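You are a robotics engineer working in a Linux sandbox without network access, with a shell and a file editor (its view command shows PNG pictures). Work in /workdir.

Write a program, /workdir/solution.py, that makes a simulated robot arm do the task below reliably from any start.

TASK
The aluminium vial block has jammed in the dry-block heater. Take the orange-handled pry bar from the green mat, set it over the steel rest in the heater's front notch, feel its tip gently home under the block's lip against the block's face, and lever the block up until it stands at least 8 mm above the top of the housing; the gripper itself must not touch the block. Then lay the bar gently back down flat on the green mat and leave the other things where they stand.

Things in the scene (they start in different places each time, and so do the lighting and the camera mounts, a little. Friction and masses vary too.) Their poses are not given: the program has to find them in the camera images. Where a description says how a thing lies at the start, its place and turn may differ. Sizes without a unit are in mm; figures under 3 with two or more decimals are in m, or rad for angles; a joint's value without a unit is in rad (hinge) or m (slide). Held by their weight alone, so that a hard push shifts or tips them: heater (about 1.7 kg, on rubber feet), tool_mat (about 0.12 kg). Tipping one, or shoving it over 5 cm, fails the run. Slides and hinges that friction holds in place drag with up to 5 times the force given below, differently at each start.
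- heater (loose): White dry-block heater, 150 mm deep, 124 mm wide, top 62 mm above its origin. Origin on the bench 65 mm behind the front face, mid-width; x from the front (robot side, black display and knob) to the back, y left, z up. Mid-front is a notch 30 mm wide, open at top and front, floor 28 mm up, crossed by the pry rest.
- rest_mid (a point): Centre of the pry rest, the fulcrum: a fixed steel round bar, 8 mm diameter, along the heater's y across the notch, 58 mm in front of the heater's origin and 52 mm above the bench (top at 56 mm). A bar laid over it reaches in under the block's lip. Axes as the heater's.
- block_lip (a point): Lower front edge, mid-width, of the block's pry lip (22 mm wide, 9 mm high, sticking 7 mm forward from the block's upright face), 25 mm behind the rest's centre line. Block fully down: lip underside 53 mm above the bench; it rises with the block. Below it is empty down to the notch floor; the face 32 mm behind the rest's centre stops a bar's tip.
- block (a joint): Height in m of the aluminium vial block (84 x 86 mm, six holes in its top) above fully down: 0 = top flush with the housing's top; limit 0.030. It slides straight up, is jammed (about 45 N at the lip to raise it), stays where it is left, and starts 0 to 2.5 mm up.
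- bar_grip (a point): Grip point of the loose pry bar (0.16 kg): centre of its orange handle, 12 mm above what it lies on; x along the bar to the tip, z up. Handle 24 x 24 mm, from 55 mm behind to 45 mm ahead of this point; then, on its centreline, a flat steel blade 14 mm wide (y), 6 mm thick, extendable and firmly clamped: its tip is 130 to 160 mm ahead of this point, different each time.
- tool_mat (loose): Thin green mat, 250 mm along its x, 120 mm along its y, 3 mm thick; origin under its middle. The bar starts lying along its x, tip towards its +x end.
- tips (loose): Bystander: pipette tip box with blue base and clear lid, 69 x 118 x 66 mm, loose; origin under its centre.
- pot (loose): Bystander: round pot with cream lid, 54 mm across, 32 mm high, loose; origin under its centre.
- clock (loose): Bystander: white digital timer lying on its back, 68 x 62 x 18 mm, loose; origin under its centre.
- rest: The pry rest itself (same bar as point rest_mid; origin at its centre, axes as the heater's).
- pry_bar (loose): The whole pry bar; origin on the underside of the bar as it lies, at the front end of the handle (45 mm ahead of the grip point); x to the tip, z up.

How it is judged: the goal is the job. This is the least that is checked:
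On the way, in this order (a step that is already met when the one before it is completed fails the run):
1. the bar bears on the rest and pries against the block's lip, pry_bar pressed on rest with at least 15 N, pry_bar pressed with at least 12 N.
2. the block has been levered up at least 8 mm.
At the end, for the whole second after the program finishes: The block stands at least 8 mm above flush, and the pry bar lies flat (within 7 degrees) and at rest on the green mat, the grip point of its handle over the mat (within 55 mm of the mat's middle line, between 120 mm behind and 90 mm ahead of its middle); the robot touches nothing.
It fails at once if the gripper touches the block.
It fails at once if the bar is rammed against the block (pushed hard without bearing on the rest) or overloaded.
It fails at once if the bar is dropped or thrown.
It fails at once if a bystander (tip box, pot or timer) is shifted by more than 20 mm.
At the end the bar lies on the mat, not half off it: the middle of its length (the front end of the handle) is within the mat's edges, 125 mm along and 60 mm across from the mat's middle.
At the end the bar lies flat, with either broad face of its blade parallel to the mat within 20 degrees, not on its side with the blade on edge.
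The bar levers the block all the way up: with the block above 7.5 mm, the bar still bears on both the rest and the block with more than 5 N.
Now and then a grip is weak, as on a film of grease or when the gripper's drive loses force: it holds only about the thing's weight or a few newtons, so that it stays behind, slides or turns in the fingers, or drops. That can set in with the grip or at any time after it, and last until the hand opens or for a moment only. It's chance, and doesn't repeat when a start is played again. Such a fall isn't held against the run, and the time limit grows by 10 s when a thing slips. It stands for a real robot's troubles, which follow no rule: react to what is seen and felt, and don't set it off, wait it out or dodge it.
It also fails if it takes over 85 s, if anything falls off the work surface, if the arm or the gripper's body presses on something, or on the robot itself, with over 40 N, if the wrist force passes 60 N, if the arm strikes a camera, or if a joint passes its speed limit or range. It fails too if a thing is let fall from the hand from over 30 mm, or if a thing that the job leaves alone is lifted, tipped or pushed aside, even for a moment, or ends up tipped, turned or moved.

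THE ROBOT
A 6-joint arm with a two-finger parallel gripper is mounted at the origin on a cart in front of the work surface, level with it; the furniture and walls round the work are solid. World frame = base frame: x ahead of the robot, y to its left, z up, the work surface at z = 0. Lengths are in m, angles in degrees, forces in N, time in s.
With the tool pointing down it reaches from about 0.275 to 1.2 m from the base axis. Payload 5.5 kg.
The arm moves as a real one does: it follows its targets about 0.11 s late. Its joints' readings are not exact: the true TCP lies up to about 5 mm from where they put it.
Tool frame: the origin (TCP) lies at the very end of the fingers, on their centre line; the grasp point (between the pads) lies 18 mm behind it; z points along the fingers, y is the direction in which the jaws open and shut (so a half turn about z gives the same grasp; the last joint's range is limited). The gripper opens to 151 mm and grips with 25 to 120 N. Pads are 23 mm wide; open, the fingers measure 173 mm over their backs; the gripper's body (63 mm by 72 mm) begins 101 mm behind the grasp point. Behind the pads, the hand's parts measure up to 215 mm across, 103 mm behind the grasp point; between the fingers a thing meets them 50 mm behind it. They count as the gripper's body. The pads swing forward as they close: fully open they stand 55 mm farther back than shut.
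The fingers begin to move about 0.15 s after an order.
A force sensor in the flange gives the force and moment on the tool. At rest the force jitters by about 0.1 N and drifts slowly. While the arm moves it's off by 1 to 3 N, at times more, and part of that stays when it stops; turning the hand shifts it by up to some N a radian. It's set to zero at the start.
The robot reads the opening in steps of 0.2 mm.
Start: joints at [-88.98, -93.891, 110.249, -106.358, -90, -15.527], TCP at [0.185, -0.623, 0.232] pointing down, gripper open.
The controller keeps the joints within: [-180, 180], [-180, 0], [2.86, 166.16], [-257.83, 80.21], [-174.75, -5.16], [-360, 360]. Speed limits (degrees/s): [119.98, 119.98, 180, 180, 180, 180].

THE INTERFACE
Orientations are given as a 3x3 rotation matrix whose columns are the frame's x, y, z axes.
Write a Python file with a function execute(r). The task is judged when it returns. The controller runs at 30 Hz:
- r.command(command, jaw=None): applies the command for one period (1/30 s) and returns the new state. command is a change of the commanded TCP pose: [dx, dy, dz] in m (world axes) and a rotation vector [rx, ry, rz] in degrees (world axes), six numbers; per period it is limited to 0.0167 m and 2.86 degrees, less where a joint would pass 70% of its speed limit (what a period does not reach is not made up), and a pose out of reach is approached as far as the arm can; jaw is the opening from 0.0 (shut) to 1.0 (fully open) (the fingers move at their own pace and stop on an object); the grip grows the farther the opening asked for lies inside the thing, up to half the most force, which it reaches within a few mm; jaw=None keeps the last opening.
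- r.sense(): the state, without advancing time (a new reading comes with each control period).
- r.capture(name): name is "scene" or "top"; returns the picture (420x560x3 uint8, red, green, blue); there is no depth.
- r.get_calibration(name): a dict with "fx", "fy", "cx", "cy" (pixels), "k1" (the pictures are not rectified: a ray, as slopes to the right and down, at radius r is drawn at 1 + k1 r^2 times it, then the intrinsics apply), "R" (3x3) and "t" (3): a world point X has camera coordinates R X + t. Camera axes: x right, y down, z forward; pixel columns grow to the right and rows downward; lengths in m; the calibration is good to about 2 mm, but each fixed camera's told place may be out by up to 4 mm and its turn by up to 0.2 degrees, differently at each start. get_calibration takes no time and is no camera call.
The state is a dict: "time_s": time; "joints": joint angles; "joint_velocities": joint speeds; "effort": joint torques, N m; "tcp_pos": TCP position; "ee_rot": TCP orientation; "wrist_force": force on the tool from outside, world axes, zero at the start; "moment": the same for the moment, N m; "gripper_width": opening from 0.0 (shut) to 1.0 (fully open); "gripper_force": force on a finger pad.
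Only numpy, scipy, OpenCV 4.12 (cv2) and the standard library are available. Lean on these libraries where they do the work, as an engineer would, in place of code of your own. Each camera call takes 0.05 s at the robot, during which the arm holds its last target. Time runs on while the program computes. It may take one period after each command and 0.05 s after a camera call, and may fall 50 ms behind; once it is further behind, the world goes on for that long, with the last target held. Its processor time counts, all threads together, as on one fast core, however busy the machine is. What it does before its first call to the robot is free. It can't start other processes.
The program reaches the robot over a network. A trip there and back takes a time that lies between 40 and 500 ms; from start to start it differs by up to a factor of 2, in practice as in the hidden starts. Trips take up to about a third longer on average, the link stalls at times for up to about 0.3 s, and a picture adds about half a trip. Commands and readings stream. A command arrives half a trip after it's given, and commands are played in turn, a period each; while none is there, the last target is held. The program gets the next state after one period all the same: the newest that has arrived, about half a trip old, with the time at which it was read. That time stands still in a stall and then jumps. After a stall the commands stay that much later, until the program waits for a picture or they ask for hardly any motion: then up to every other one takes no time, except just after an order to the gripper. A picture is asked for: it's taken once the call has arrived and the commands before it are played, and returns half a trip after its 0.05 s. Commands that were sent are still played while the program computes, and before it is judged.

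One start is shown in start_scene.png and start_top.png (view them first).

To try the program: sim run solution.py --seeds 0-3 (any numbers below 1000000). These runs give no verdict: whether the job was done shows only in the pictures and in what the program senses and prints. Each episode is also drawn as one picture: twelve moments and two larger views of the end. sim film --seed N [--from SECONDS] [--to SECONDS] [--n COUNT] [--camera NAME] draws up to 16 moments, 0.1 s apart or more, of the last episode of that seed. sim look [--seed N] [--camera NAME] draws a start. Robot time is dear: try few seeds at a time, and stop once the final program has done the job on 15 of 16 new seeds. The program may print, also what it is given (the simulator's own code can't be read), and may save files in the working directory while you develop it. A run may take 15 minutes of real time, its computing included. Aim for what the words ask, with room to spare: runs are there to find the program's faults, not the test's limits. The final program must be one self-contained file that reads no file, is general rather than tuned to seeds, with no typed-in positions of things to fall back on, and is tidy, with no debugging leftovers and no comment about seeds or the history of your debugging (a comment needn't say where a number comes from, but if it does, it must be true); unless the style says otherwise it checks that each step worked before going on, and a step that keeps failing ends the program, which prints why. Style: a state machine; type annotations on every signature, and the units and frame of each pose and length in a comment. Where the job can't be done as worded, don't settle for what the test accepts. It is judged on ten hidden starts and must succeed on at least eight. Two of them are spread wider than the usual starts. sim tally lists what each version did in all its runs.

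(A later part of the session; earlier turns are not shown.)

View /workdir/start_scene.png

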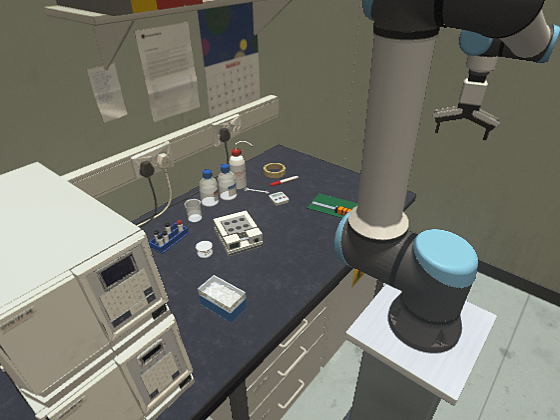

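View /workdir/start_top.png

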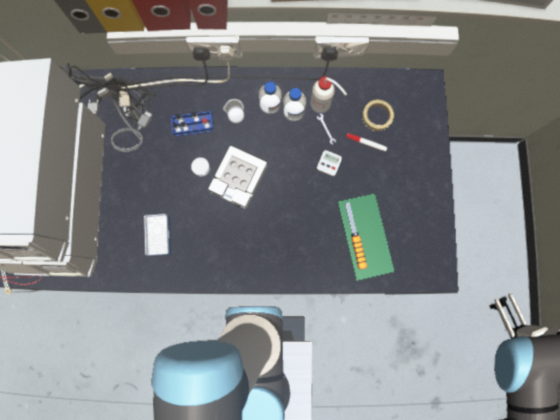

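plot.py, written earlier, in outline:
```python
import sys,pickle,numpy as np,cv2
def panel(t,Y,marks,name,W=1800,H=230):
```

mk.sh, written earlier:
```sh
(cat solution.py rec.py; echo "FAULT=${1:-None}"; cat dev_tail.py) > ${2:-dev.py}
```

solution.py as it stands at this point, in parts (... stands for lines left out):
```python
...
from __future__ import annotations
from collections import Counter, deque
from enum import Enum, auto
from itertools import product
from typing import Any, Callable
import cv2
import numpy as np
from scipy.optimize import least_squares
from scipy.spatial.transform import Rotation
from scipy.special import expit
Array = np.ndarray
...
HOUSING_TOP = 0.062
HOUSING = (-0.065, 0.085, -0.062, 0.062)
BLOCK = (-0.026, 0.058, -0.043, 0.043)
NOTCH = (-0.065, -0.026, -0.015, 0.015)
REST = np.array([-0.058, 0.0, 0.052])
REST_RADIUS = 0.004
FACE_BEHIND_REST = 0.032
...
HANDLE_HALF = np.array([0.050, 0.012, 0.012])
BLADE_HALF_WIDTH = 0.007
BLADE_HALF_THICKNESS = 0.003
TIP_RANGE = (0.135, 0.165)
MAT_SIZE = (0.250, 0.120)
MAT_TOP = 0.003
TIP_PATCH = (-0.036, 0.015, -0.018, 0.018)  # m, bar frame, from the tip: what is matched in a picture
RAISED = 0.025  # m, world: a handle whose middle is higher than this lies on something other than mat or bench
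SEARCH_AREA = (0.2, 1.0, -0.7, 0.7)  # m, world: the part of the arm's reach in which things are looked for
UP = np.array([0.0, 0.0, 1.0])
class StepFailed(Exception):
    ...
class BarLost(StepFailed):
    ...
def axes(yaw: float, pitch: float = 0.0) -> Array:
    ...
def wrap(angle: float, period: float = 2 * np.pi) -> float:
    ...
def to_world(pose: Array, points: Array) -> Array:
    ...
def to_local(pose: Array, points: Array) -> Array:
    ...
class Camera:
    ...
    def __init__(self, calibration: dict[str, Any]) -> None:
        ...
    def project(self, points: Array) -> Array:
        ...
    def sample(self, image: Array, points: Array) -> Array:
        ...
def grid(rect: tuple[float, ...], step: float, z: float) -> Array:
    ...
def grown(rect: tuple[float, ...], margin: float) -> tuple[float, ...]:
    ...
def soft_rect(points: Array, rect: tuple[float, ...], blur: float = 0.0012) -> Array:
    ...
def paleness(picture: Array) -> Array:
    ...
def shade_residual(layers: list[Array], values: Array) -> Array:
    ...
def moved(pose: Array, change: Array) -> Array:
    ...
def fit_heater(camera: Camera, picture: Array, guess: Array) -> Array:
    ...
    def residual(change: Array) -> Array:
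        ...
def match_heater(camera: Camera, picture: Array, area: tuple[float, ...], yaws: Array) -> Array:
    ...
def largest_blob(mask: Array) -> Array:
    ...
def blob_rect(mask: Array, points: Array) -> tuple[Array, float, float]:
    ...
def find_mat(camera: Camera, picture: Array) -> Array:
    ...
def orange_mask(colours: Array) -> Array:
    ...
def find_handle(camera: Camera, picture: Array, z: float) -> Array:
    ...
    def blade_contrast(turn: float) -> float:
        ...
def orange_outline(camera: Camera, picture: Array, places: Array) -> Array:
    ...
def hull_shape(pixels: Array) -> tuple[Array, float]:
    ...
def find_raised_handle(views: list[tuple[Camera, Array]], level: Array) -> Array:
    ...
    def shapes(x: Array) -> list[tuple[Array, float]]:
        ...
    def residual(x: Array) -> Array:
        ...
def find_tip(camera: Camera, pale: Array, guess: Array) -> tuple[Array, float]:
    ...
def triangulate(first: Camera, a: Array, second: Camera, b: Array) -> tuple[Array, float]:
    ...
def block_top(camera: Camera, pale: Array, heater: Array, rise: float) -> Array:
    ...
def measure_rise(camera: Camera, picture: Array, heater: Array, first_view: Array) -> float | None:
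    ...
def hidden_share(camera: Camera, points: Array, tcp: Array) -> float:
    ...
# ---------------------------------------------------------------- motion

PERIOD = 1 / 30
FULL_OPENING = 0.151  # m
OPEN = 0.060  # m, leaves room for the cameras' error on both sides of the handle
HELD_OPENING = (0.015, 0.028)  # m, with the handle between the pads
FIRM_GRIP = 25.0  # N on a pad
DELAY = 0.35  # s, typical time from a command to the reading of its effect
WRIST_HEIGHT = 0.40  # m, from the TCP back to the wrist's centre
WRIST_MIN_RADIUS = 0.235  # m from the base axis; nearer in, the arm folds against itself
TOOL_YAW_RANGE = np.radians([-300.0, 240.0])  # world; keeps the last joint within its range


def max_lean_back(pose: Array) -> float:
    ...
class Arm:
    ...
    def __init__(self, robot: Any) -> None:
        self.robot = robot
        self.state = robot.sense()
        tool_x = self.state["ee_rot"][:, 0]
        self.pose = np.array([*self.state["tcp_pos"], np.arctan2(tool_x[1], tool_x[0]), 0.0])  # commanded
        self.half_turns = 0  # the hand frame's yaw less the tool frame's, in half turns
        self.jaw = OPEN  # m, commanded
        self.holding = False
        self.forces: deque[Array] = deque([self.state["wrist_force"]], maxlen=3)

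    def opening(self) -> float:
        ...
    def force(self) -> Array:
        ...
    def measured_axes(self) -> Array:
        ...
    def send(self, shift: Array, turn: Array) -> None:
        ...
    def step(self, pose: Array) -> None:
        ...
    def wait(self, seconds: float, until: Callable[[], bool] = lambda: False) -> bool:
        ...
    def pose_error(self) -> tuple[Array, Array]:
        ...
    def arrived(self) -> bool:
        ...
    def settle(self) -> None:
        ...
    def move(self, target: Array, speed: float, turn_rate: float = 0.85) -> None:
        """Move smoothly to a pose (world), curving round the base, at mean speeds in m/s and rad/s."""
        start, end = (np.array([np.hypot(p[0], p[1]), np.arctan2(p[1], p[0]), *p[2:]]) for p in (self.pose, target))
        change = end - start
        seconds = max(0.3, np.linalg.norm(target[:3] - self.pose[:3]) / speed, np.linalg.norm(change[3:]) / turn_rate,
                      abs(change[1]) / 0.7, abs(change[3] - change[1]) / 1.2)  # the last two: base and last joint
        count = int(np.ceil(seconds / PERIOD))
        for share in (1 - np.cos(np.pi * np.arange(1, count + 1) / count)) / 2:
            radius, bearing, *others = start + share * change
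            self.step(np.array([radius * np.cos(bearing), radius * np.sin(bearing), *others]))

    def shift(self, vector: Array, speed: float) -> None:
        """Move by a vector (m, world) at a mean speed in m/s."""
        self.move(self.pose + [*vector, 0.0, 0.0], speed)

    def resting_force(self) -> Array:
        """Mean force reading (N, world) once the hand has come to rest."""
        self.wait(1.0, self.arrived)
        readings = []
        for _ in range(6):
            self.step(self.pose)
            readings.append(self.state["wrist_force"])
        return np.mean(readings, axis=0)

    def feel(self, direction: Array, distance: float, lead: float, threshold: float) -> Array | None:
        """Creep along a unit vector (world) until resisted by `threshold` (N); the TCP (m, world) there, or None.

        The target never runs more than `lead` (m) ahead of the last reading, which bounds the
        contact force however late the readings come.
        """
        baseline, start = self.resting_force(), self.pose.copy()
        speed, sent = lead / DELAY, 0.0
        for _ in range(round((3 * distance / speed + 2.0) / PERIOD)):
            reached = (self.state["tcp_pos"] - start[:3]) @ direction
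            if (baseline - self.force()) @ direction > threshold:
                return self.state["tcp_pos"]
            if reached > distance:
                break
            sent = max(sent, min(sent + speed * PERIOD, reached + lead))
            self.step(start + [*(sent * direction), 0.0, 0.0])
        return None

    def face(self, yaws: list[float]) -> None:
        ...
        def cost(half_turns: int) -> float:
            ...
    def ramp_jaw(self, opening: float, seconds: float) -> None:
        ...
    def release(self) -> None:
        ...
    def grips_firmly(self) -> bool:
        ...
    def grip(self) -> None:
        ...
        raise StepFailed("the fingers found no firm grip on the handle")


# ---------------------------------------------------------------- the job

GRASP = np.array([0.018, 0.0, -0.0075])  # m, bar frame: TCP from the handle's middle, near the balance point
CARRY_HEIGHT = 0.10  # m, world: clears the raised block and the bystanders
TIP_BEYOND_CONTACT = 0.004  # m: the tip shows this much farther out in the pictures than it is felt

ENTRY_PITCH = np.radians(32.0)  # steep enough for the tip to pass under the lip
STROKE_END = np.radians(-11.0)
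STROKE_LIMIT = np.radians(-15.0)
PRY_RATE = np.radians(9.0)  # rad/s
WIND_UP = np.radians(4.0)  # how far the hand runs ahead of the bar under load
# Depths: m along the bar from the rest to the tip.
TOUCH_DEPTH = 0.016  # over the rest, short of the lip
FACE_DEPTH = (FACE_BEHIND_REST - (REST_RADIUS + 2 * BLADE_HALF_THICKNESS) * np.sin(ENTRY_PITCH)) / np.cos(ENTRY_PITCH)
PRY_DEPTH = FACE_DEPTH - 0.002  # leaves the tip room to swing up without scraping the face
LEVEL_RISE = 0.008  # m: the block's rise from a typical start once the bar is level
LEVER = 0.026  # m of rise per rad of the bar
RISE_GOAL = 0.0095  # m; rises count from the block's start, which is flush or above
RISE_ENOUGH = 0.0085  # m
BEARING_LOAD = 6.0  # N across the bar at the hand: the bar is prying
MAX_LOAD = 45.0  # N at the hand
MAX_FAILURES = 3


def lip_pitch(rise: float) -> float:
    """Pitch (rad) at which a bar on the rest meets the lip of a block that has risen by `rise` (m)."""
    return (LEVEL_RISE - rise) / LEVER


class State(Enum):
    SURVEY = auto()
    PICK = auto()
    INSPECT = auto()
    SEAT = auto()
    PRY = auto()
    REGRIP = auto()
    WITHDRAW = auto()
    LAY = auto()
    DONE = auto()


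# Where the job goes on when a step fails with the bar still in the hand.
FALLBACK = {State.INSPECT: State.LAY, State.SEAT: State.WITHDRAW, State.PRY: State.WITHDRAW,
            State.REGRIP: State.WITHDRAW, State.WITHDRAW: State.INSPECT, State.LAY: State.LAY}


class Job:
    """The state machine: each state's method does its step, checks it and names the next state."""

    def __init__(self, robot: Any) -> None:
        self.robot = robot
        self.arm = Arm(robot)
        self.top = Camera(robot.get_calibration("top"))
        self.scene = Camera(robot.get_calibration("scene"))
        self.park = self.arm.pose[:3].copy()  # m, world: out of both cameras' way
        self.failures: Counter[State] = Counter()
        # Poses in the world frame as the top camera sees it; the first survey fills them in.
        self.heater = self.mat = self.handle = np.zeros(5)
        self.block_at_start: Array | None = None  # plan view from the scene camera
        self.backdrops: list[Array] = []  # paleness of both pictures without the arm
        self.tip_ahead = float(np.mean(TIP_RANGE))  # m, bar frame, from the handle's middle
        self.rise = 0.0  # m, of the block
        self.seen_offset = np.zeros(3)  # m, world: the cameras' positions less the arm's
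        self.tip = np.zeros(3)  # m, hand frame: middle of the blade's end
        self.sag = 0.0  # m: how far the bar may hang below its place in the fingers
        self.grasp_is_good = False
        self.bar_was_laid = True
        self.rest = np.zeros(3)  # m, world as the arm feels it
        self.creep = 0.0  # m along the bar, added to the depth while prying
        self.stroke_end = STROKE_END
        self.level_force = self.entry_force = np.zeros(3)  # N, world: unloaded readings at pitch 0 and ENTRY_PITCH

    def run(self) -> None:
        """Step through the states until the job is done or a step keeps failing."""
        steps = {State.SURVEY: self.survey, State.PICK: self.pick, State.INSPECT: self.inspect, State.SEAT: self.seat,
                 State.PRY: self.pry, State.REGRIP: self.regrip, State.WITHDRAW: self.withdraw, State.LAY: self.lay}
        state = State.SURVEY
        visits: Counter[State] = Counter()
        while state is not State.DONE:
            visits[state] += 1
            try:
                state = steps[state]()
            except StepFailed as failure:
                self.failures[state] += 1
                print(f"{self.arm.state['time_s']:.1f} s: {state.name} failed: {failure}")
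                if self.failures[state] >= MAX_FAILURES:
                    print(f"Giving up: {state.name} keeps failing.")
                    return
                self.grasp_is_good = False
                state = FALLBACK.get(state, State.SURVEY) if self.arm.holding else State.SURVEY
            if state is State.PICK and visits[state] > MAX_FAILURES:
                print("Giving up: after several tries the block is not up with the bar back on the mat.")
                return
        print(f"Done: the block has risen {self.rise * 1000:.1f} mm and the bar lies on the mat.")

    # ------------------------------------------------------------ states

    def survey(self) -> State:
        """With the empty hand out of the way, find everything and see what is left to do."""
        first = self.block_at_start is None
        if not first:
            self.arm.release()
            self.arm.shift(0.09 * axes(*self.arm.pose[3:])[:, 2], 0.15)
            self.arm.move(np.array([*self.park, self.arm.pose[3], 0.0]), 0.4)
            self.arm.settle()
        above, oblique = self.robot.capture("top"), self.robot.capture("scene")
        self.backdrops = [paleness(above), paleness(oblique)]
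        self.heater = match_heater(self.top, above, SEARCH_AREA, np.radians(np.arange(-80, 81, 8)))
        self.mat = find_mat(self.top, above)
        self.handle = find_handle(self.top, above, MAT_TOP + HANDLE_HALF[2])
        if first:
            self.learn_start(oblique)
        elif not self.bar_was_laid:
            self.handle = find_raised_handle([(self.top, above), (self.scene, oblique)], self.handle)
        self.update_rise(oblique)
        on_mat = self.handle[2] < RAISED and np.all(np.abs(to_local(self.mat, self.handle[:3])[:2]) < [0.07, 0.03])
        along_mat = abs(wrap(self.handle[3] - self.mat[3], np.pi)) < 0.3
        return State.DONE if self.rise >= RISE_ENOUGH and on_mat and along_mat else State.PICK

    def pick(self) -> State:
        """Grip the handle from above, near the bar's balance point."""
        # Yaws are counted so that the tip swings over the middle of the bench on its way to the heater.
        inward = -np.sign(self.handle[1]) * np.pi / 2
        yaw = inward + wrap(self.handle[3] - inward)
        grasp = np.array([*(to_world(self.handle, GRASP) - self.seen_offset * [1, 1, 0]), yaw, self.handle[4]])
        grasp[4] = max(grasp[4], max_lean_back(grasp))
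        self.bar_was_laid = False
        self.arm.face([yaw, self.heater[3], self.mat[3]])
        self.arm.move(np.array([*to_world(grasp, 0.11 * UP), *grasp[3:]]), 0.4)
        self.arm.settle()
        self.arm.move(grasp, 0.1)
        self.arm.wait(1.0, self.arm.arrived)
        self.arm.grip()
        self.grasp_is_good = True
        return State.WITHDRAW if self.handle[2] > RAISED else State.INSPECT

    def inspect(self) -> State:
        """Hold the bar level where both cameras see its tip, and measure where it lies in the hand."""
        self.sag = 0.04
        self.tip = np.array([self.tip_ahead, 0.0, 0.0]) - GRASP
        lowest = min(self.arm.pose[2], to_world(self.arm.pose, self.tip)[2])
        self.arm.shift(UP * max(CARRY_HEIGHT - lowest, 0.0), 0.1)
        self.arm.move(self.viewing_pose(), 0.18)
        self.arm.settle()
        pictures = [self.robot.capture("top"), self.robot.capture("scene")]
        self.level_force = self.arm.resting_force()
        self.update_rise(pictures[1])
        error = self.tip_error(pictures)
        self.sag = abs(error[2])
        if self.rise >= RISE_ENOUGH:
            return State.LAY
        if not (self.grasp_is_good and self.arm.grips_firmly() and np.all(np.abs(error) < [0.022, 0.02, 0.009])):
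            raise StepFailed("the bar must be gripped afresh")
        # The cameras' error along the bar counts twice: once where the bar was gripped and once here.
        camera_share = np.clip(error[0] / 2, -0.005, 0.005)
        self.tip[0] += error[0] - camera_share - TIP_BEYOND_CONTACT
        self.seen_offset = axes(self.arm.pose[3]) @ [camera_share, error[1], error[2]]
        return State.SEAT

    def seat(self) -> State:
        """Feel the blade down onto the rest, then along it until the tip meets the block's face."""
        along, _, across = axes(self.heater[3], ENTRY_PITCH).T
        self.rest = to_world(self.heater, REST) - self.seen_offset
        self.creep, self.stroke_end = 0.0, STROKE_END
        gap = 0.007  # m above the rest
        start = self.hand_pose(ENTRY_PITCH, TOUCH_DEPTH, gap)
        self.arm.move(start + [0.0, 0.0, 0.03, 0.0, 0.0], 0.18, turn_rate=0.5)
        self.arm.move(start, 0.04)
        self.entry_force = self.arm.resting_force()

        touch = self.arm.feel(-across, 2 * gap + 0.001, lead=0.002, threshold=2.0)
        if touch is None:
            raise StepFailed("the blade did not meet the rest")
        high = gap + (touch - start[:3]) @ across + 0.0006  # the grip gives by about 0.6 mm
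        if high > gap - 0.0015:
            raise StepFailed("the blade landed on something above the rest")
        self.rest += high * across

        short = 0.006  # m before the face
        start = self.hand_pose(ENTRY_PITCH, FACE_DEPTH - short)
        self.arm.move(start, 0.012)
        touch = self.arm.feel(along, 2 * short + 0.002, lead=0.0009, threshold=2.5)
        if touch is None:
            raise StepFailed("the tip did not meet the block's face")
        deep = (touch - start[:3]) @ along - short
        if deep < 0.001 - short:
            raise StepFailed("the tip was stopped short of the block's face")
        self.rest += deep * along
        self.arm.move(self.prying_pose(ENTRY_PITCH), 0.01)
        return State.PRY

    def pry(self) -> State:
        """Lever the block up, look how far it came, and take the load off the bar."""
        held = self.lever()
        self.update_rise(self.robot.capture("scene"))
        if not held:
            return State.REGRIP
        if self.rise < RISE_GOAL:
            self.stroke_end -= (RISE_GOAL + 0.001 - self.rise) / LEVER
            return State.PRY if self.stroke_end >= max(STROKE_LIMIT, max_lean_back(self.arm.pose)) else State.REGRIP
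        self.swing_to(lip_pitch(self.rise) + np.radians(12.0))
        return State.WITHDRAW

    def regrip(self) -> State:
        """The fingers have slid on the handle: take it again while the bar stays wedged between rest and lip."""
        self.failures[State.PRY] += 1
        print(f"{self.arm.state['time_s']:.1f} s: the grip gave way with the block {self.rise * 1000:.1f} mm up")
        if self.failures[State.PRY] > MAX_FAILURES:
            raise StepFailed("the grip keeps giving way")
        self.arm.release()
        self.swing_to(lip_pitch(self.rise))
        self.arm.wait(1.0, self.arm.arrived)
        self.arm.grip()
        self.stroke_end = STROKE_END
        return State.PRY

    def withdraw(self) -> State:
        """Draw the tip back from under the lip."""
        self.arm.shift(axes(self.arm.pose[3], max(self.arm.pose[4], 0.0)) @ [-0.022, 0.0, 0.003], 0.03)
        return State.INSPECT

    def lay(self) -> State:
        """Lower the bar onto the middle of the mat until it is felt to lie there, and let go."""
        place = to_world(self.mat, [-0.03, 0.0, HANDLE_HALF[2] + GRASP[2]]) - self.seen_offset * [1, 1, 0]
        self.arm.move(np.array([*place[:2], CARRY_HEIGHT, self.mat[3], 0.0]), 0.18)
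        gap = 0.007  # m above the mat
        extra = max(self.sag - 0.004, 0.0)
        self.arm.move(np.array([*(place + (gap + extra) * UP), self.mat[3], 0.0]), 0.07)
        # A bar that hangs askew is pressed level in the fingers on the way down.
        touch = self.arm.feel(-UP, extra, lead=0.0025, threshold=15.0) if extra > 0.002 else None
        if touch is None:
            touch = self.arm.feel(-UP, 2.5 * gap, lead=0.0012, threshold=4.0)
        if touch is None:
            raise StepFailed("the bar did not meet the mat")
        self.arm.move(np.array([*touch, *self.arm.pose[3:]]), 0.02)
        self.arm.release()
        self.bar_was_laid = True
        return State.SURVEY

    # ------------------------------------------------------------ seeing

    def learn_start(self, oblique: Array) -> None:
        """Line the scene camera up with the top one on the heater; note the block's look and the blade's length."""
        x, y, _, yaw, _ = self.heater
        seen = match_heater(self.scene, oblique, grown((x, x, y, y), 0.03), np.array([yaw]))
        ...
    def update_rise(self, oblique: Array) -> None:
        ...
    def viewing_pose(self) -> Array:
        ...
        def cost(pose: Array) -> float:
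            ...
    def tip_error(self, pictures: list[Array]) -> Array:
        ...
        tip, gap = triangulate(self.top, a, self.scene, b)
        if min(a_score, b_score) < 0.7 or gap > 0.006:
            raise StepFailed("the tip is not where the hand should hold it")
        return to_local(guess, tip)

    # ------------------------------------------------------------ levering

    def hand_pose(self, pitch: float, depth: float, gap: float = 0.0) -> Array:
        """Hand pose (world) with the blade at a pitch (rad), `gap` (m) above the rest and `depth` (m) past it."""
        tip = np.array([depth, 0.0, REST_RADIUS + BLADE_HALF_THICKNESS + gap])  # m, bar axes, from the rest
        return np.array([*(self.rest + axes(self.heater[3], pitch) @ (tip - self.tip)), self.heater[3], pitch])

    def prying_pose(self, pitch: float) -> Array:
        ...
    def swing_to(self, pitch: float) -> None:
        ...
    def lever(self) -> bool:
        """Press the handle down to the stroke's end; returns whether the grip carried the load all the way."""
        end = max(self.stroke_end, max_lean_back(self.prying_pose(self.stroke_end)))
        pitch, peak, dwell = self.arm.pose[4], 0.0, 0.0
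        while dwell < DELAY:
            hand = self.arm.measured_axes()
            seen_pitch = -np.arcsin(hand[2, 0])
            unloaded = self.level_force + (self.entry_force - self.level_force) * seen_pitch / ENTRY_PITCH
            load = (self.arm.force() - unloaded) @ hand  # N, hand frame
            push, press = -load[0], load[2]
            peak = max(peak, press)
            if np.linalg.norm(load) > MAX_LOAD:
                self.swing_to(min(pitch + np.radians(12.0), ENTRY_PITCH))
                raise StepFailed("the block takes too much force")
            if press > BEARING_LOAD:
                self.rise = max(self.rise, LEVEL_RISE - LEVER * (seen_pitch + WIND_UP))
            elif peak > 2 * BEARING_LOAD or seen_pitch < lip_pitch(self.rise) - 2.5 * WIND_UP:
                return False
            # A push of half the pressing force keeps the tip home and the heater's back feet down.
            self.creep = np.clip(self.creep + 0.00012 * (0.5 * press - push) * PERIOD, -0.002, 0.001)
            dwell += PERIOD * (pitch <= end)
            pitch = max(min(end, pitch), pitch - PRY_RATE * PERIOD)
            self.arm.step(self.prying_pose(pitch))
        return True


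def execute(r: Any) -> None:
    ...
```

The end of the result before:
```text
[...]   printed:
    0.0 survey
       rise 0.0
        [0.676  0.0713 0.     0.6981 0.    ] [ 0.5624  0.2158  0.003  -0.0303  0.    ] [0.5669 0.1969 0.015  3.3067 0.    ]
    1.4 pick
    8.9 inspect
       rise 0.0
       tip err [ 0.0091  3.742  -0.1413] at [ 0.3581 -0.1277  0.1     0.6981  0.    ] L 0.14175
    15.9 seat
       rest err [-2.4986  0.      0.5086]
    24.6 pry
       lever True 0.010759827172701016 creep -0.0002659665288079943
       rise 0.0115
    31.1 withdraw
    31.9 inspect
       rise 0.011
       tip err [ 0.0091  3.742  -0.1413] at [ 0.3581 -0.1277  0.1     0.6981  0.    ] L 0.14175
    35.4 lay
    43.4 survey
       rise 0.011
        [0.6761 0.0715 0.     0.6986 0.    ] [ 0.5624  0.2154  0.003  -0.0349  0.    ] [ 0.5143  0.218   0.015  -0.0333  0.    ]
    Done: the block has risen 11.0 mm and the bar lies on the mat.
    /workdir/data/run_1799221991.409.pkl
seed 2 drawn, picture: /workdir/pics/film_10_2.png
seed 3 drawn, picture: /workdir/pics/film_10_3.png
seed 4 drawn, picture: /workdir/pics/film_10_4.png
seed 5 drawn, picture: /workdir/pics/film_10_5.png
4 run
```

```bash
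cd /workdir; python3 plot.py 13 52 data/run_1799222029.197.pkl data/run_1799222029.901.pkl data/run_1799221991.409.pkl; python3 -c "
from plot import *
np.set_printoptions(precision=4,suppress=True,linewidth=200)
d=load('data/run_1799222029.197.pkl');P=d['p'][0]+np.cumsum(d['c'][:,:3],0)
for a,b,s in((16.5,21.2,4),(26,49,18)):
  for i in np.where((d['t']>a)&(d['t']<b))[0][::s]: print(round(d['t'][i],2),P[i],d['p'][i],d['F'][i],d['M'][i])
"
```

View /workdir/z.png

```text
16.52 [0.5827 0.1791 0.1052] [0.5344 0.0299 0.1213] [-17.9187   1.6504  16.6602] [1.7951 6.338  0.1284]
16.65 [0.5827 0.1791 0.1052] [0.5344 0.0299 0.1213] [-17.8548   1.6395  16.7553] [1.7839 6.3406 0.1192]
16.77 [0.5827 0.1791 0.1052] [0.5344 0.0299 0.1213] [-17.8549   1.6371  16.7325] [1.7882 6.3362 0.1176]
16.91 [0.5827 0.1791 0.1052] [0.5344 0.0299 0.1213] [-17.6476   1.7109  16.6566] [1.7752 6.3374 0.1273]
17.05 [0.5827 0.1791 0.1052] [0.5344 0.0299 0.1213] [-17.9497   1.6906  16.7155] [1.7883 6.3282 0.1349]
17.19 [0.5827 0.1791 0.1052] [0.5344 0.0299 0.1213] [-17.8039   1.6465  16.841 ] [1.7808 6.3364 0.1325]
17.32 [0.5827 0.1791 0.1052] [0.5344 0.0299 0.1213] [-17.7341   1.7188  16.6106] [1.7715 6.3354 0.1203]
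17.44 [0.5827 0.1791 0.1052] [0.5344 0.0299 0.1213] [-17.9765   1.682   16.8717] [1.785  6.3335 0.1229]
17.58 [0.5827 0.1791 0.1052] [0.5344 0.0299 0.1213] [-17.9425   1.5729  16.6294] [1.7969 6.3347 0.1302]
17.73 [0.5827 0.1791 0.1052] [0.5344 0.0299 0.1213] [-17.797    1.5902  16.6771] [1.7843 6.3445 0.1338]
17.84 [0.5827 0.1791 0.1052] [0.5344 0.0299 0.1213] [-17.7937   1.6793  16.7321] [1.7792 6.3307 0.1124]
17.98 [0.5827 0.1791 0.1052] [0.5344 0.0299 0.1213] [-17.9233   1.5859  16.6711] [1.7884 6.3408 0.1235]
18.12 [0.5827 0.1791 0.1052] [0.5344 0.0299 0.1213] [-17.9407   1.7066  16.6798] [1.7868 6.3318 0.1212]
18.25 [0.5827 0.1791 0.1052] [0.5344 0.0299 0.1213] [-17.8353   1.5651  16.6812] [1.7871 6.3383 0.1281]
18.38 [0.5824 0.1792 0.1047] [0.5344 0.0299 0.1213] [-17.6678   1.481   16.74  ] [1.787  6.3298 0.1225]
18.51 [0.5821 0.1793 0.1041] [0.5344 0.0299 0.1213] [-17.818    1.6514  16.8095] [1.7957 6.3463 0.1119]
18.65 [0.5817 0.1794 0.1034] [0.5342 0.03   0.1209] [-17.6046   1.6916  16.6379] [1.729  6.305  0.1379]
18.77 [0.5813 0.1795 0.1028] [0.5338 0.0301 0.1203] [-17.2792   1.485   16.0683] [1.6569 6.0854 0.1277]
18.92 [0.5809 0.1797 0.1021] [0.5334 0.0302 0.1196] [-17.0299   1.3971  16.0844] [1.6178 5.9421 0.1266]
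19.04 [0.5805 0.1798 0.1015] [0.5331 0.0303 0.119 ] [-16.681    1.2718  15.3954] [1.5782 5.7583 0.1222]
19.18 [0.5801 0.1799 0.1009] [0.5328 0.0304 0.1183] [-16.3814   0.989   14.9589] [1.5067 5.5813 0.1278]
19.32 [0.5798 0.18   0.1002] [0.5324 0.0306 0.1176] [-15.9376   0.8395  14.7503] [1.4581 5.3705 0.1278]
19.44 [0.5794 0.1802 0.0996] [0.5321 0.0306 0.117 ] [-15.8117   0.8839  14.4298] [1.4202 5.2029 0.121 ]
19.59 [0.579  0.1803 0.0989] [0.5317 0.0308 0.1163] [-15.1509   0.673   13.8026] [1.3484 5.0031 0.1243]
19.72 [0.5786 0.1804 0.0983] [0.5314 0.0309 0.1157] [-14.646    0.7446  13.4276] [1.2659 4.7591 0.1153]
19.85 [0.5782 0.1806 0.0976] [0.531 0.031 0.115] [-14.2873   0.4397  13.5546] [1.2173 4.7015 0.1167]
19.98 [0.5778 0.1807 0.097 ] [0.5307 0.0311 0.1144] [-14.1547   0.8997  13.5245] [1.1712 4.4609 0.1066]
20.12 [0.5775 0.1808 0.0963] [0.5304 0.0312 0.1137] [-13.8041   0.2267  12.3892] [1.081  4.2364 0.1158]
20.24 [0.5771 0.1809 0.0957] [0.53   0.0313 0.1131] [-13.6791   0.3717  12.595 ] [1.0892 4.1105 0.1125]
20.39 [0.5767 0.1811 0.095 ] [0.5297 0.0314 0.1124] [-13.1052  -0.147   11.6173] [0.9446 3.7971 0.115 ]
20.51 [0.5763 0.1812 0.0944] [0.5294 0.0315 0.1118] [-12.785    0.1439  12.0984] [0.9609 3.6614 0.1162]
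20.62 [0.5759 0.1813 0.0937] [0.5291 0.0316 0.1112] [-12.0582  -0.2008  11.5331] [0.8748 3.5329 0.1098]
20.79 [0.5755 0.1814 0.0931] [0.5287 0.0318 0.1104] [-11.5754  -0.5451  11.3467] [0.7865 3.2672 0.126 ]
20.9 [0.5752 0.1816 0.0925] [0.5284 0.0318 0.1099] [-11.0149  -0.5289  10.885 ] [0.7172 3.0392 0.1028]
21.05 [0.5748 0.1817 0.0918] [0.528  0.032  0.1092] [-10.5149  -0.6027  10.4492] [0.6519 2.783  0.1106]
21.19 [0.5744 0.1818 0.0912] [0.5277 0.0321 0.1085] [-9.8568 -0.4424 10.1037] [0.578  2.5395 0.1089]
26.03 [0.525  0.4859 0.0844] [0.4776 0.2971 0.0999] [ 0.1049 -2.3698 -2.4554] [ 0.1309 -0.0689  0.0299]
26.63 [0.525  0.4872 0.0482] [0.4782 0.3375 0.0921] [-0.0482 -2.5985 -1.6066] [-0.0324 -0.0361  0.0168]
27.24 [0.525  0.4872 0.012 ] [0.478  0.3374 0.0361] [-0.2672 -1.9836 -2.6691] [-0.0317 -0.0172  0.0209]
27.84 [0.525  0.4872 0.0106] [0.478  0.3375 0.0275] [-0.2279 -2.6037 -2.0698] [-0.0279 -0.0318  0.0311]
28.44 [0.525  0.4872 0.0063] [0.478  0.3375 0.0238] [ 0.3423 -2.6128 -1.9581] [-0.0211 -0.0405  0.0184]
29.05 [0.525  0.4872 0.002 ] [0.478  0.3375 0.0196] [ 0.0058 -2.5771 -1.8111] [-0.0292 -0.0255  0.0224]
29.64 [ 0.525   0.4872 -0.002 ] [0.4787 0.3376 0.016 ] [-0.6074 -3.2985 10.3674] [-0.5561  1.1057  0.0632]
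30.25 [ 0.525   0.4872 -0.0036] [0.4796 0.3379 0.0133] [ 3.0269 -2.3067 12.7852] [-0.0814 -0.3069  0.0314]
30.85 [ 0.525   0.4872 -0.0036] [0.4796 0.3379 0.0131] [ 2.8115 -2.7545 13.2127] [-0.1569 -0.1314  0.0432]
31.44 [ 0.525   0.4872 -0.0037] [0.4796 0.3379 0.0131] [ 2.9924 -2.6246 13.4406] [-0.1628 -0.1255  0.0325]
32.03 [ 0.525   0.4872 -0.0038] [0.4796 0.3379 0.013 ] [ 3.2441 -2.6602 13.2315] [-0.1181 -0.3113  0.0316]
32.64 [ 0.525   0.4872 -0.004 ] [0.4797 0.3379 0.0129] [ 3.6798 -2.3465 12.5579] [-0.0372 -0.4918  0.0396]
33.25 [ 0.525   0.4872 -0.004 ] [0.4797 0.3379 0.0128] [ 3.5766 -2.2198 12.911 ] [-0.0705 -0.4496  0.0343]
33.84 [ 0.525   0.4872 -0.0041] [0.4797 0.3379 0.0128] [ 3.6697 -2.1249 13.2068] [-0.0826 -0.4189  0.0264]
34.44 [ 0.525   0.4872 -0.0041] [0.4797 0.3379 0.0127] [ 3.3372 -2.3347 13.4038] [-0.0861 -0.416   0.0313]
35.05 [ 0.525   0.4872 -0.0041] [0.4797 0.3379 0.0127] [ 3.353  -2.1997 13.4476] [-0.0966 -0.4002  0.0454]
35.65 [ 0.525   0.4872 -0.0041] [0.4797 0.3379 0.0127] [ 3.3305 -2.3376 13.3868] [-0.0986 -0.3962  0.0168]
36.25 [ 0.525   0.4872 -0.0041] [0.4797 0.3379 0.0127] [ 3.522  -2.2923 13.4624] [-0.1036 -0.3793  0.0306]
36.85 [ 0.525   0.4872 -0.0042] [0.4797 0.3379 0.0127] [ 3.4647 -2.3181 13.4766] [-0.1085 -0.377   0.043 ]
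37.45 [ 0.525   0.4872 -0.0042] [0.4797 0.3379 0.0127] [ 3.6054 -2.3603 13.7716] [-0.1045 -0.3746  0.0328]
38.02 [ 0.525   0.4872 -0.0042] [0.4797 0.3379 0.0127] [ 3.55   -2.5351 13.6977] [-0.0959 -0.3738  0.0365]
38.63 [ 0.525   0.4872 -0.0042] [0.4797 0.3379 0.0127] [ 3.3932 -2.3788 13.6764] [-0.0928 -0.3665  0.0396]
39.23 [ 0.525   0.4872 -0.0042] [0.4797 0.3379 0.0127] [ 3.3376 -2.3317 13.607 ] [-0.0988 -0.3699  0.0384]
39.83 [ 0.525   0.4872 -0.0042] [0.4797 0.3379 0.0127] [ 3.4292 -2.3233 13.6227] [-0.1092 -0.3648  0.0494]
40.45 [ 0.525   0.4872 -0.0042] [0.4797 0.3379 0.0127] [ 3.4812 -2.3731 13.7375] [-0.1147 -0.3595  0.0412]
41.04 [ 0.525   0.4872 -0.0042] [0.4797 0.3379 0.0127] [ 3.4752 -2.5206 13.7148] [-0.1007 -0.3577  0.0459]
41.64 [ 0.525   0.4872 -0.0042] [0.4797 0.3379 0.0127] [ 3.3903 -2.3449 13.8058] [-0.1073 -0.353   0.0349]
42.24 [ 0.525   0.4872 -0.0042] [0.4797 0.3379 0.0127] [ 3.3909 -2.5171 13.8113] [-0.1153 -0.3578  0.0356]
42.84 [ 0.525   0.4872 -0.0042] [0.4797 0.3379 0.0127] [ 3.3377 -2.4312 13.7462] [-0.1135 -0.3541  0.043 ]
43.43 [ 0.525   0.4872 -0.0042] [0.4797 0.3379 0.0127] [ 3.379  -2.2376 13.5089] [-0.1118 -0.3667  0.0481]
44.04 [ 0.525   0.4872 -0.0042] [0.4797 0.3379 0.0127] [ 3.4363 -2.4003 13.8102] [-0.1011 -0.3629  0.0309]
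44.62 [ 0.525   0.4872 -0.0042] [0.4797 0.3379 0.0127] [ 3.4607 -2.0935 13.7902] [-0.1111 -0.3629  0.03  ]
45.24 [ 0.525   0.4872 -0.0042] [0.4797 0.3379 0.0127] [ 3.3066 -2.3848 13.8468] [-0.1046 -0.3555  0.0365]
45.85 [ 0.525   0.4872 -0.0042] [0.4797 0.3379 0.0127] [ 3.3945 -2.3163 13.7134] [-0.1036 -0.3629  0.0404]
46.44 [ 0.525   0.4872 -0.0042] [0.4797 0.3379 0.0127] [ 3.3886 -2.2865 13.5409] [-0.0932 -0.3615  0.0386]
47.04 [ 0.525   0.4872 -0.0042] [0.4797 0.3379 0.0127] [ 3.5024 -2.4998 13.7763] [-0.1047 -0.3492  0.037 ]
47.64 [ 0.525   0.4872 -0.0042] [0.4797 0.3379 0.0127] [ 3.547  -2.2516 13.7697] [-0.1006 -0.3535  0.0351]
48.23 [ 0.525   0.4872 -0.0042] [0.4797 0.3379 0.0127] [ 3.6183 -2.3357 13.7145] [-0.1229 -0.3475  0.0412]
48.85 [0.525  0.4872 0.0697] [0.4779 0.3374 0.019 ] [ 0.0008 -2.0566 -5.3508] [-0.0725  0.0839  0.0137]
```

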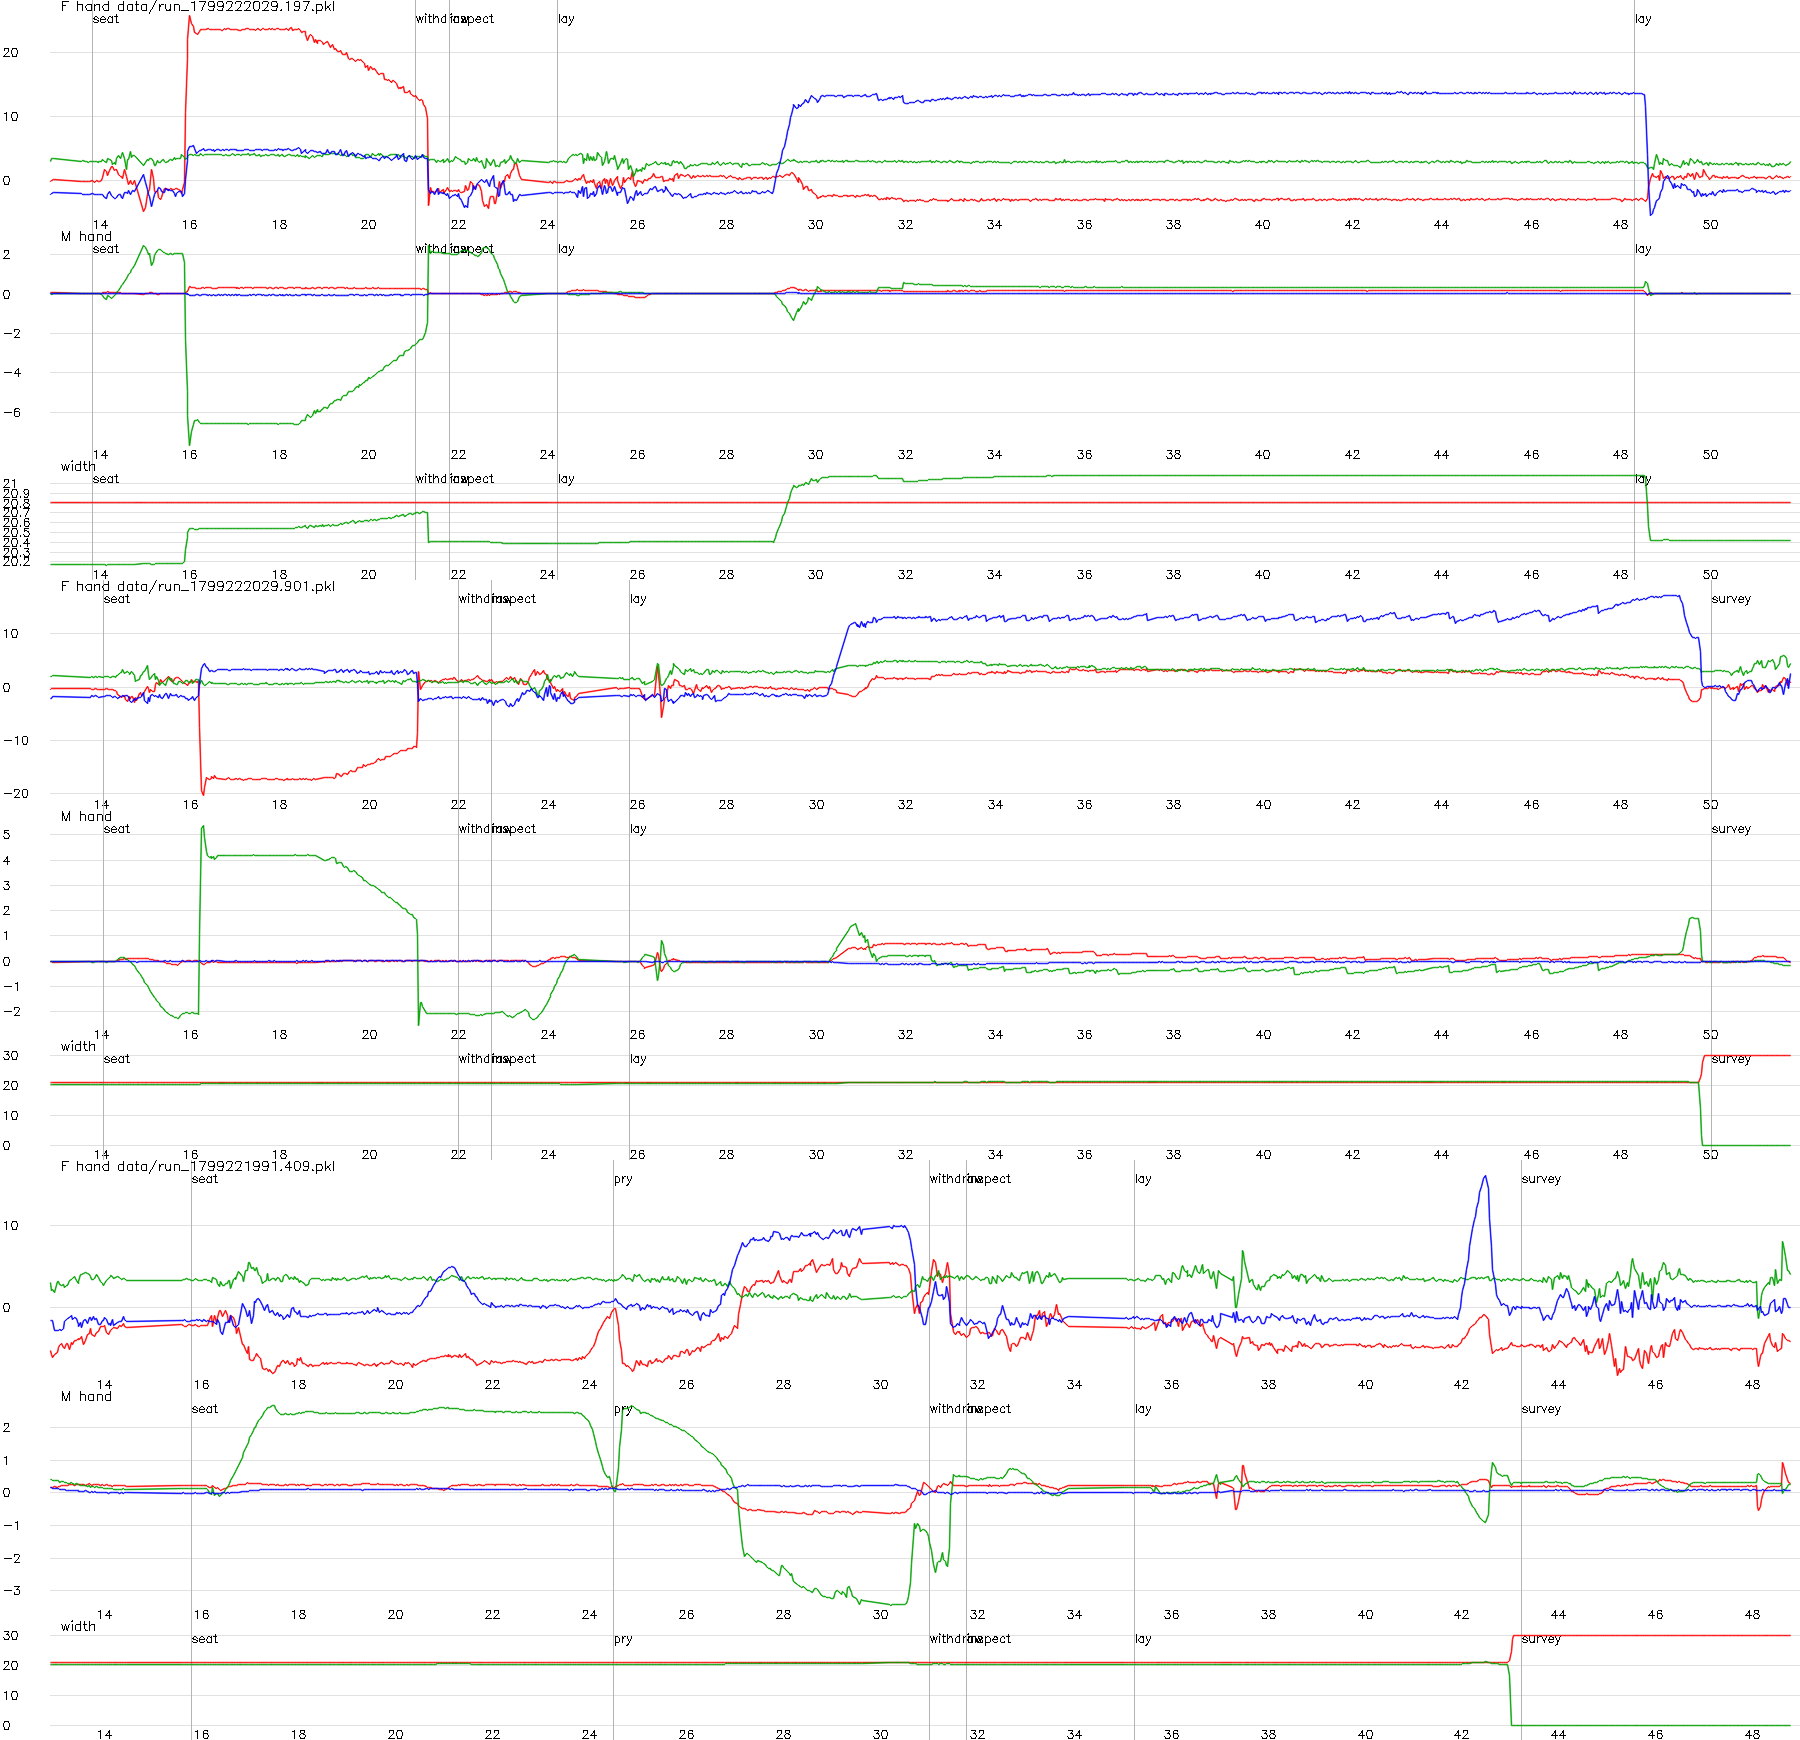

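```bash
cd /workdir; cat > ed.py <<'E'
def edit(pairs,f='solution.py'):
    s=open(f).read()
    for a,b in pairs:
        if isinstance(a,tuple):
            i=s.index(a[0]);j=s.index(a[1],i);s=s[:i]+b+s[j:]
        else:
            assert s.count(a)==1,(a,s.count(a));s=s.replace(a,b)
    open(f,'w').write(s)
E
python3 - <<'E'
from ed import edit
edit([
(('        seconds = max(0.3, np.linalg','        count = int(np.ceil(seconds'),
'''        length = np.linalg.norm(change[:3] * [1.0, max(start[0], end[0]), 1.0])  # m, at most
        seconds = max(0.3, length / speed, np.linalg.norm(change[3:]) / turn_rate,
                      abs(change[1]) / 0.7, abs(change[3] - change[1]) / 1.2)  # the last two: base and last joint
'''),
("DELAY = 0.35","TRAVEL_SPEED = 0.31  # m/s mean with the hand empty; the peak stays within the controller's limit\nCARRY_SPEED = 0.2  # m/s mean with the bar\nDELAY = 0.35"),
("self.arm.pose[3], 0.0]), 0.4)","self.arm.pose[3], 0.0]), TRAVEL_SPEED)"),
("self.viewing_pose(), 0.18)","self.viewing_pose(), CARRY_SPEED)"),
('''        self.arm.move(np.array([*to_world(grasp, 0.11 * UP), *grasp[3:]]), 0.4)
        self.arm.settle()
''','''        if np.linalg.norm(grasp[:3] - self.arm.pose[:3]) > 0.05:
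            self.arm.face([yaw, self.heater[3], self.mat[3]])
            self.arm.move(np.array([*to_world(grasp, 0.10 * UP), *grasp[3:]]), TRAVEL_SPEED)
            self.arm.settle()
'''),
('''        self.arm.face([yaw, self.heater[3], self.mat[3]])
        if''','''        if'''),
('''        self.forces: deque[Array] = deque([self.state["wrist_force"]], maxlen=3)
''','''        self.forces: deque[Array] = deque([self.state["wrist_force"]], maxlen=3)
        self.unloaded = np.zeros(3)  # N, world: the force reading when last tared
'''),
(('    def resting_force','        self.wait(1.0, self.arrived)'),'''    def tare(self) -> Array:
        """Take the mean force reading (N, world) at rest as the zero for feeling, and return it."""
'''),
("        return np.mean(readings, axis=0)\n","        self.unloaded = np.mean(readings, axis=0)\n        return self.unloaded\n"),
('''        baseline, start = self.resting_force(), self.pose.copy()
        speed, sent = lead / DELAY, 0.0
        for _ in range(round((3 * distance / speed + 2.0) / PERIOD)):''','''        start, speed, sent = self.pose.copy(), lead / DELAY, 0.0
        for _ in range(round((2 * distance / speed + 2.0) / PERIOD)):'''),
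("(baseline - self.force())","(self.unloaded - self.force())"),
("self.level_force = self.arm.resting_force()","self.level_force = self.arm.tare()"),
("TIP_BEYOND_CONTACT = 0.004  # m: the tip shows this much","TIP_BEYOND_CONTACT = 0.002  # m: the tip shows about this much"),
("TOUCH_DEPTH = 0.016  # over the rest, short of the lip","TOUCH_DEPTH = 0.011  # about midway between missing the rest and landing on the lip"),
("BEARING_LOAD = 6.0","BEARING_LOAD = 5.0"),
(('        along, _, across = axes','        self.arm.move(self.prying_pose(ENTRY_PITCH), 0.01)'),
'''        self.rest = to_world(self.heater, REST) - self.seen_offset
        self.creep, self.stroke_end = 0.0, STROKE_END
        above, margin = 0.015, 0.008  # m: starting height, and how far from its expected height the rest may be
        start = self.hand_pose(ENTRY_PITCH, TOUCH_DEPTH) + [*(above * UP), 0.0, 0.0]
        self.arm.move(start + [*(0.022 * UP), 0.0, 0.0], CARRY_SPEED, turn_rate=0.5)
        self.arm.move(start, 0.05)
        self.entry_force = self.arm.tare()
        touch = self.arm.feel(-UP, above + margin, lead=0.0022, threshold=1.8)
        if touch is None:
            raise StepFailed("the blade did not meet the rest")
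        higher = above + touch[2] - start[2] + 0.0008  # the grip gives by about 0.8 mm
        if higher > margin:
            raise StepFailed("the blade landed on something above the rest")
        self.rest += higher * UP

        along = axes(self.heater[3], ENTRY_PITCH)[:, 0]
        short = 0.007  # m before the face
        self.arm.move(self.hand_pose(ENTRY_PITCH, TOUCH_DEPTH), 0.02)
        start = self.hand_pose(ENTRY_PITCH, FACE_DEPTH - short)
        self.arm.move(start, 0.02)
        self.arm.tare()
        touch = self.arm.feel(along, 2 * short + 0.002, lead=0.001, threshold=2.5)
        if touch is None:
            raise StepFailed("the tip did not meet the block's face")
        deeper = (touch - start[:3]) @ along - short
        if deeper < 0.001 - short:
            raise StepFailed("the tip was stopped short of the block's face")
        self.rest += deeper * along
'''),
(('    def hand_pose','        return np.array([*(self.rest'),'''    def hand_pose(self, pitch: float, depth: float) -> Array:
        """Hand pose (world) with the blade on the rest at a pitch (rad), its tip `depth` (m) past it."""
        tip = np.array([depth, 0.0, REST_RADIUS + BLADE_HALF_THICKNESS])  # m, bar axes, from the rest
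'''),
("elif peak > 2 * BEARING_LOAD or seen_pitch","elif press < 0.3 * peak and peak > 1.5 * BEARING_LOAD or seen_pitch"),
(('        self.arm.move(np.array([*place[:2], CARRY','    # ------------------------------------------------------------ seeing'),
'''        self.arm.move(np.array([*place[:2], CARRY_HEIGHT, self.mat[3], 0.0]), CARRY_SPEED)
        gap = 0.004 + (0.04 if self.tip_shift is None else abs(self.tip_shift[2]))  # m: the bar may hang low
        self.arm.move(np.array([*(place + gap * UP), self.mat[3], 0.0]), 0.08)
        self.arm.tare()
        touch = self.arm.feel(-UP, gap + 0.01, lead=0.0012 if gap < 0.012 else 0.0025, threshold=3.0)
        if touch is None:
            raise StepFailed("the bar did not meet the mat")
        askew = touch[2] - place[2] - 0.002
        if askew > 0.002:  # one end is down first: press on until the bar has turned level in the fingers
            self.arm.feel(-UP, self.arm.pose[2] - place[2] - 0.003, lead=0.003, threshold=22.0)
            touch = self.arm.state["tcp_pos"]
        self.arm.move(np.array([*touch, *self.arm.pose[3:]]), 0.02)
        self.arm.release()
        self.bar_was_laid = True
        if self.rise >= RISE_ENOUGH or self.tip_shift is None:
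            return State.SURVEY
        # The bar lies between the open fingers, so it can be taken again without another survey.
        lying = np.array([*(place + self.seen_offset * [1, 1, 0]), self.mat[3], 0.0])
        slide = self.tip_shift[0] - self.seen_offset @ axes(self.heater[3])[:, 0]
        self.handle = np.array([*to_world(lying, [slide, 0.0, 0.0] - GRASP), self.mat[3], 0.0])
        return State.PICK

'''),
("        self.sag = 0.0  # m: how far the bar may hang below its place in the fingers\n","        self.tip_shift: Array | None = None  # m, hand frame: the tip as last seen less as expected\n"),
("        self.sag = 0.04\n","        self.tip_shift = None\n"),
("        error = self.tip_error(pictures)\n        self.sag = abs(error[2])\n","        error = self.tip_shift = self.tip_error(pictures)\n"),
("self.arm.shift(UP * max(CARRY_HEIGHT - lowest, 0.0), 0.1)","self.arm.shift(UP * max(CARRY_HEIGHT - lowest, 0.0), 0.12)"),
('''        askew = touch[2] - place[2] - 0.002
        if askew > 0.002:''','''        if touch[2] > place[2] + 0.005:'''),
])
E
sh mk.sh; sim run dev.py --seeds 2-4
```

```text
seed 2: ran (44.49 s, 1.08 s of it while the program computed)
  peaks (forces smoothed over 0.04 s; joint_speed as a share of its limit): {'wrist_N': 17.99, 'joint_speed': 0.45}
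  printed:
    0.0 survey
       rise 0.0
        [ 0.5873 -0.117   0.     -0.6586  0.    ] [0.5083 0.2159 0.003  0.2783 0.    ] [0.5295 0.2385 0.015  3.4558 0.    ]
    1.1 pick
    7.4 inspect
       rise 0.0
       tip err [0.7425 4.486  0.0921] at [ 0.3683  0.1463  0.1    -0.25    0.    ] L 0.15225000000000005
    12.7 seat
       rest err [-2.9816  0.      0.7334]
    22.3 pry
       lever True 0.010737532131524088 creep 1.8860843568136614e-05
       rise 0.010737532131524088
    28.9 withdraw
    29.7 inspect
       rise 0.010737532131524088
       tip err [0.7425 4.486  0.0921] at [ 0.3683  0.1463  0.1    -0.25    0.    ] L 0.15225000000000005
    32.6 lay
    37.3 survey
       rise 0.009000000000000001
        [ 0.5872 -0.117   0.     -0.6587  0.    ] [0.5085 0.216  0.003  0.2765 0.    ] [0.466  0.2049 0.015  0.2808 0.    ]
    Done: the block has risen 9.0 mm and the bar lies on the mat.
    /workdir/data/run_1799222164.297.pkl
seed 3: stopped at 31.45 s: the force at the wrist passed 60 N (31.45 s, 0.52 s of it while the program computed)
  peaks (forces smoothed over 0.04 s; joint_speed as a share of its limit): {'wrist_N': 62.07, 'joint_speed': 0.52}
  printed:
    0.0 survey
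       rise 0.0
        [ 0.6775 -0.0175  0.     -0.319   0.    ] [0.5041 0.3444 0.003  0.1974 0.    ] [0.4911 0.3614 0.015  3.1315 0.    ]
    0.9 pick
    7.5 inspect
       rise 0.0
       tip err [-7.3072  0.1376 -1.9446] at [ 0.3838  0.0407  0.1    -0.25    0.    ] L 0.15750000000000006
    12.9 seat
       rest err [-0.9947 -0.     -1.8687]
    22.2 pry
       lever True 0.011147503295540108 creep 0.00013177966652538458
       rise 0.0085
    27.7 regrip
    27.4 s: the grip gave way with the block 8.5 mm up
    30.1 pry
    /workdir/data/run_1799222152.752.pkl
seed 4: ran (49.28 s, 0.78 s of it while the program computed)
  peaks (forces smoothed over 0.04 s; joint_speed as a share of its limit): {'wrist_N': 16.02, 'joint_speed': 0.46}
  printed:
    0.0 survey
       rise 0.0
        [ 0.6626 -0.0642  0.     -0.1598  0.    ] [ 0.5942  0.3019  0.003  -0.1992  0.    ] [0.6182 0.273  0.015  2.8841 0.    ]
    1.2 pick
    8.0 inspect
       rise 0.0
       tip err [-14.1016   4.7194  -1.6924] at [ 0.3853  0.1173  0.1    -0.1598  0.    ] L 0.15000000000000005
    14.2 seat
       rest err [-2.2816  0.     -0.0995]
    24.4 pry
       lever True 0.010587120416862649 creep -0.0004075293178999472
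       rise 0.01
    31.1 withdraw
    31.9 inspect
       rise 0.0105
       tip err [-14.0722   4.7629  -2.0282] at [ 0.3853  0.1173  0.1    -0.1598  0.    ] L 0.15000000000000005
    35.1 lay
    41.7 survey
       rise 0.0105
        [ 0.6625 -0.0642  0.     -0.16    0.    ] [ 0.5944  0.3021  0.003  -0.1974  0.    ] [ 0.5405  0.3137  0.015  -0.2274  0.    ]
    Done: the block has risen 10.5 mm and the bar lies on the mat.
    /workdir/data/run_1799222174.274.pkl
seed 2 drawn, picture: /workdir/pics/film_13_2.png
seed 3 drawn, picture: /workdir/pics/film_13_3.png
seed 4 drawn, picture: /workdir/pics/film_13_4.png
3 run
```

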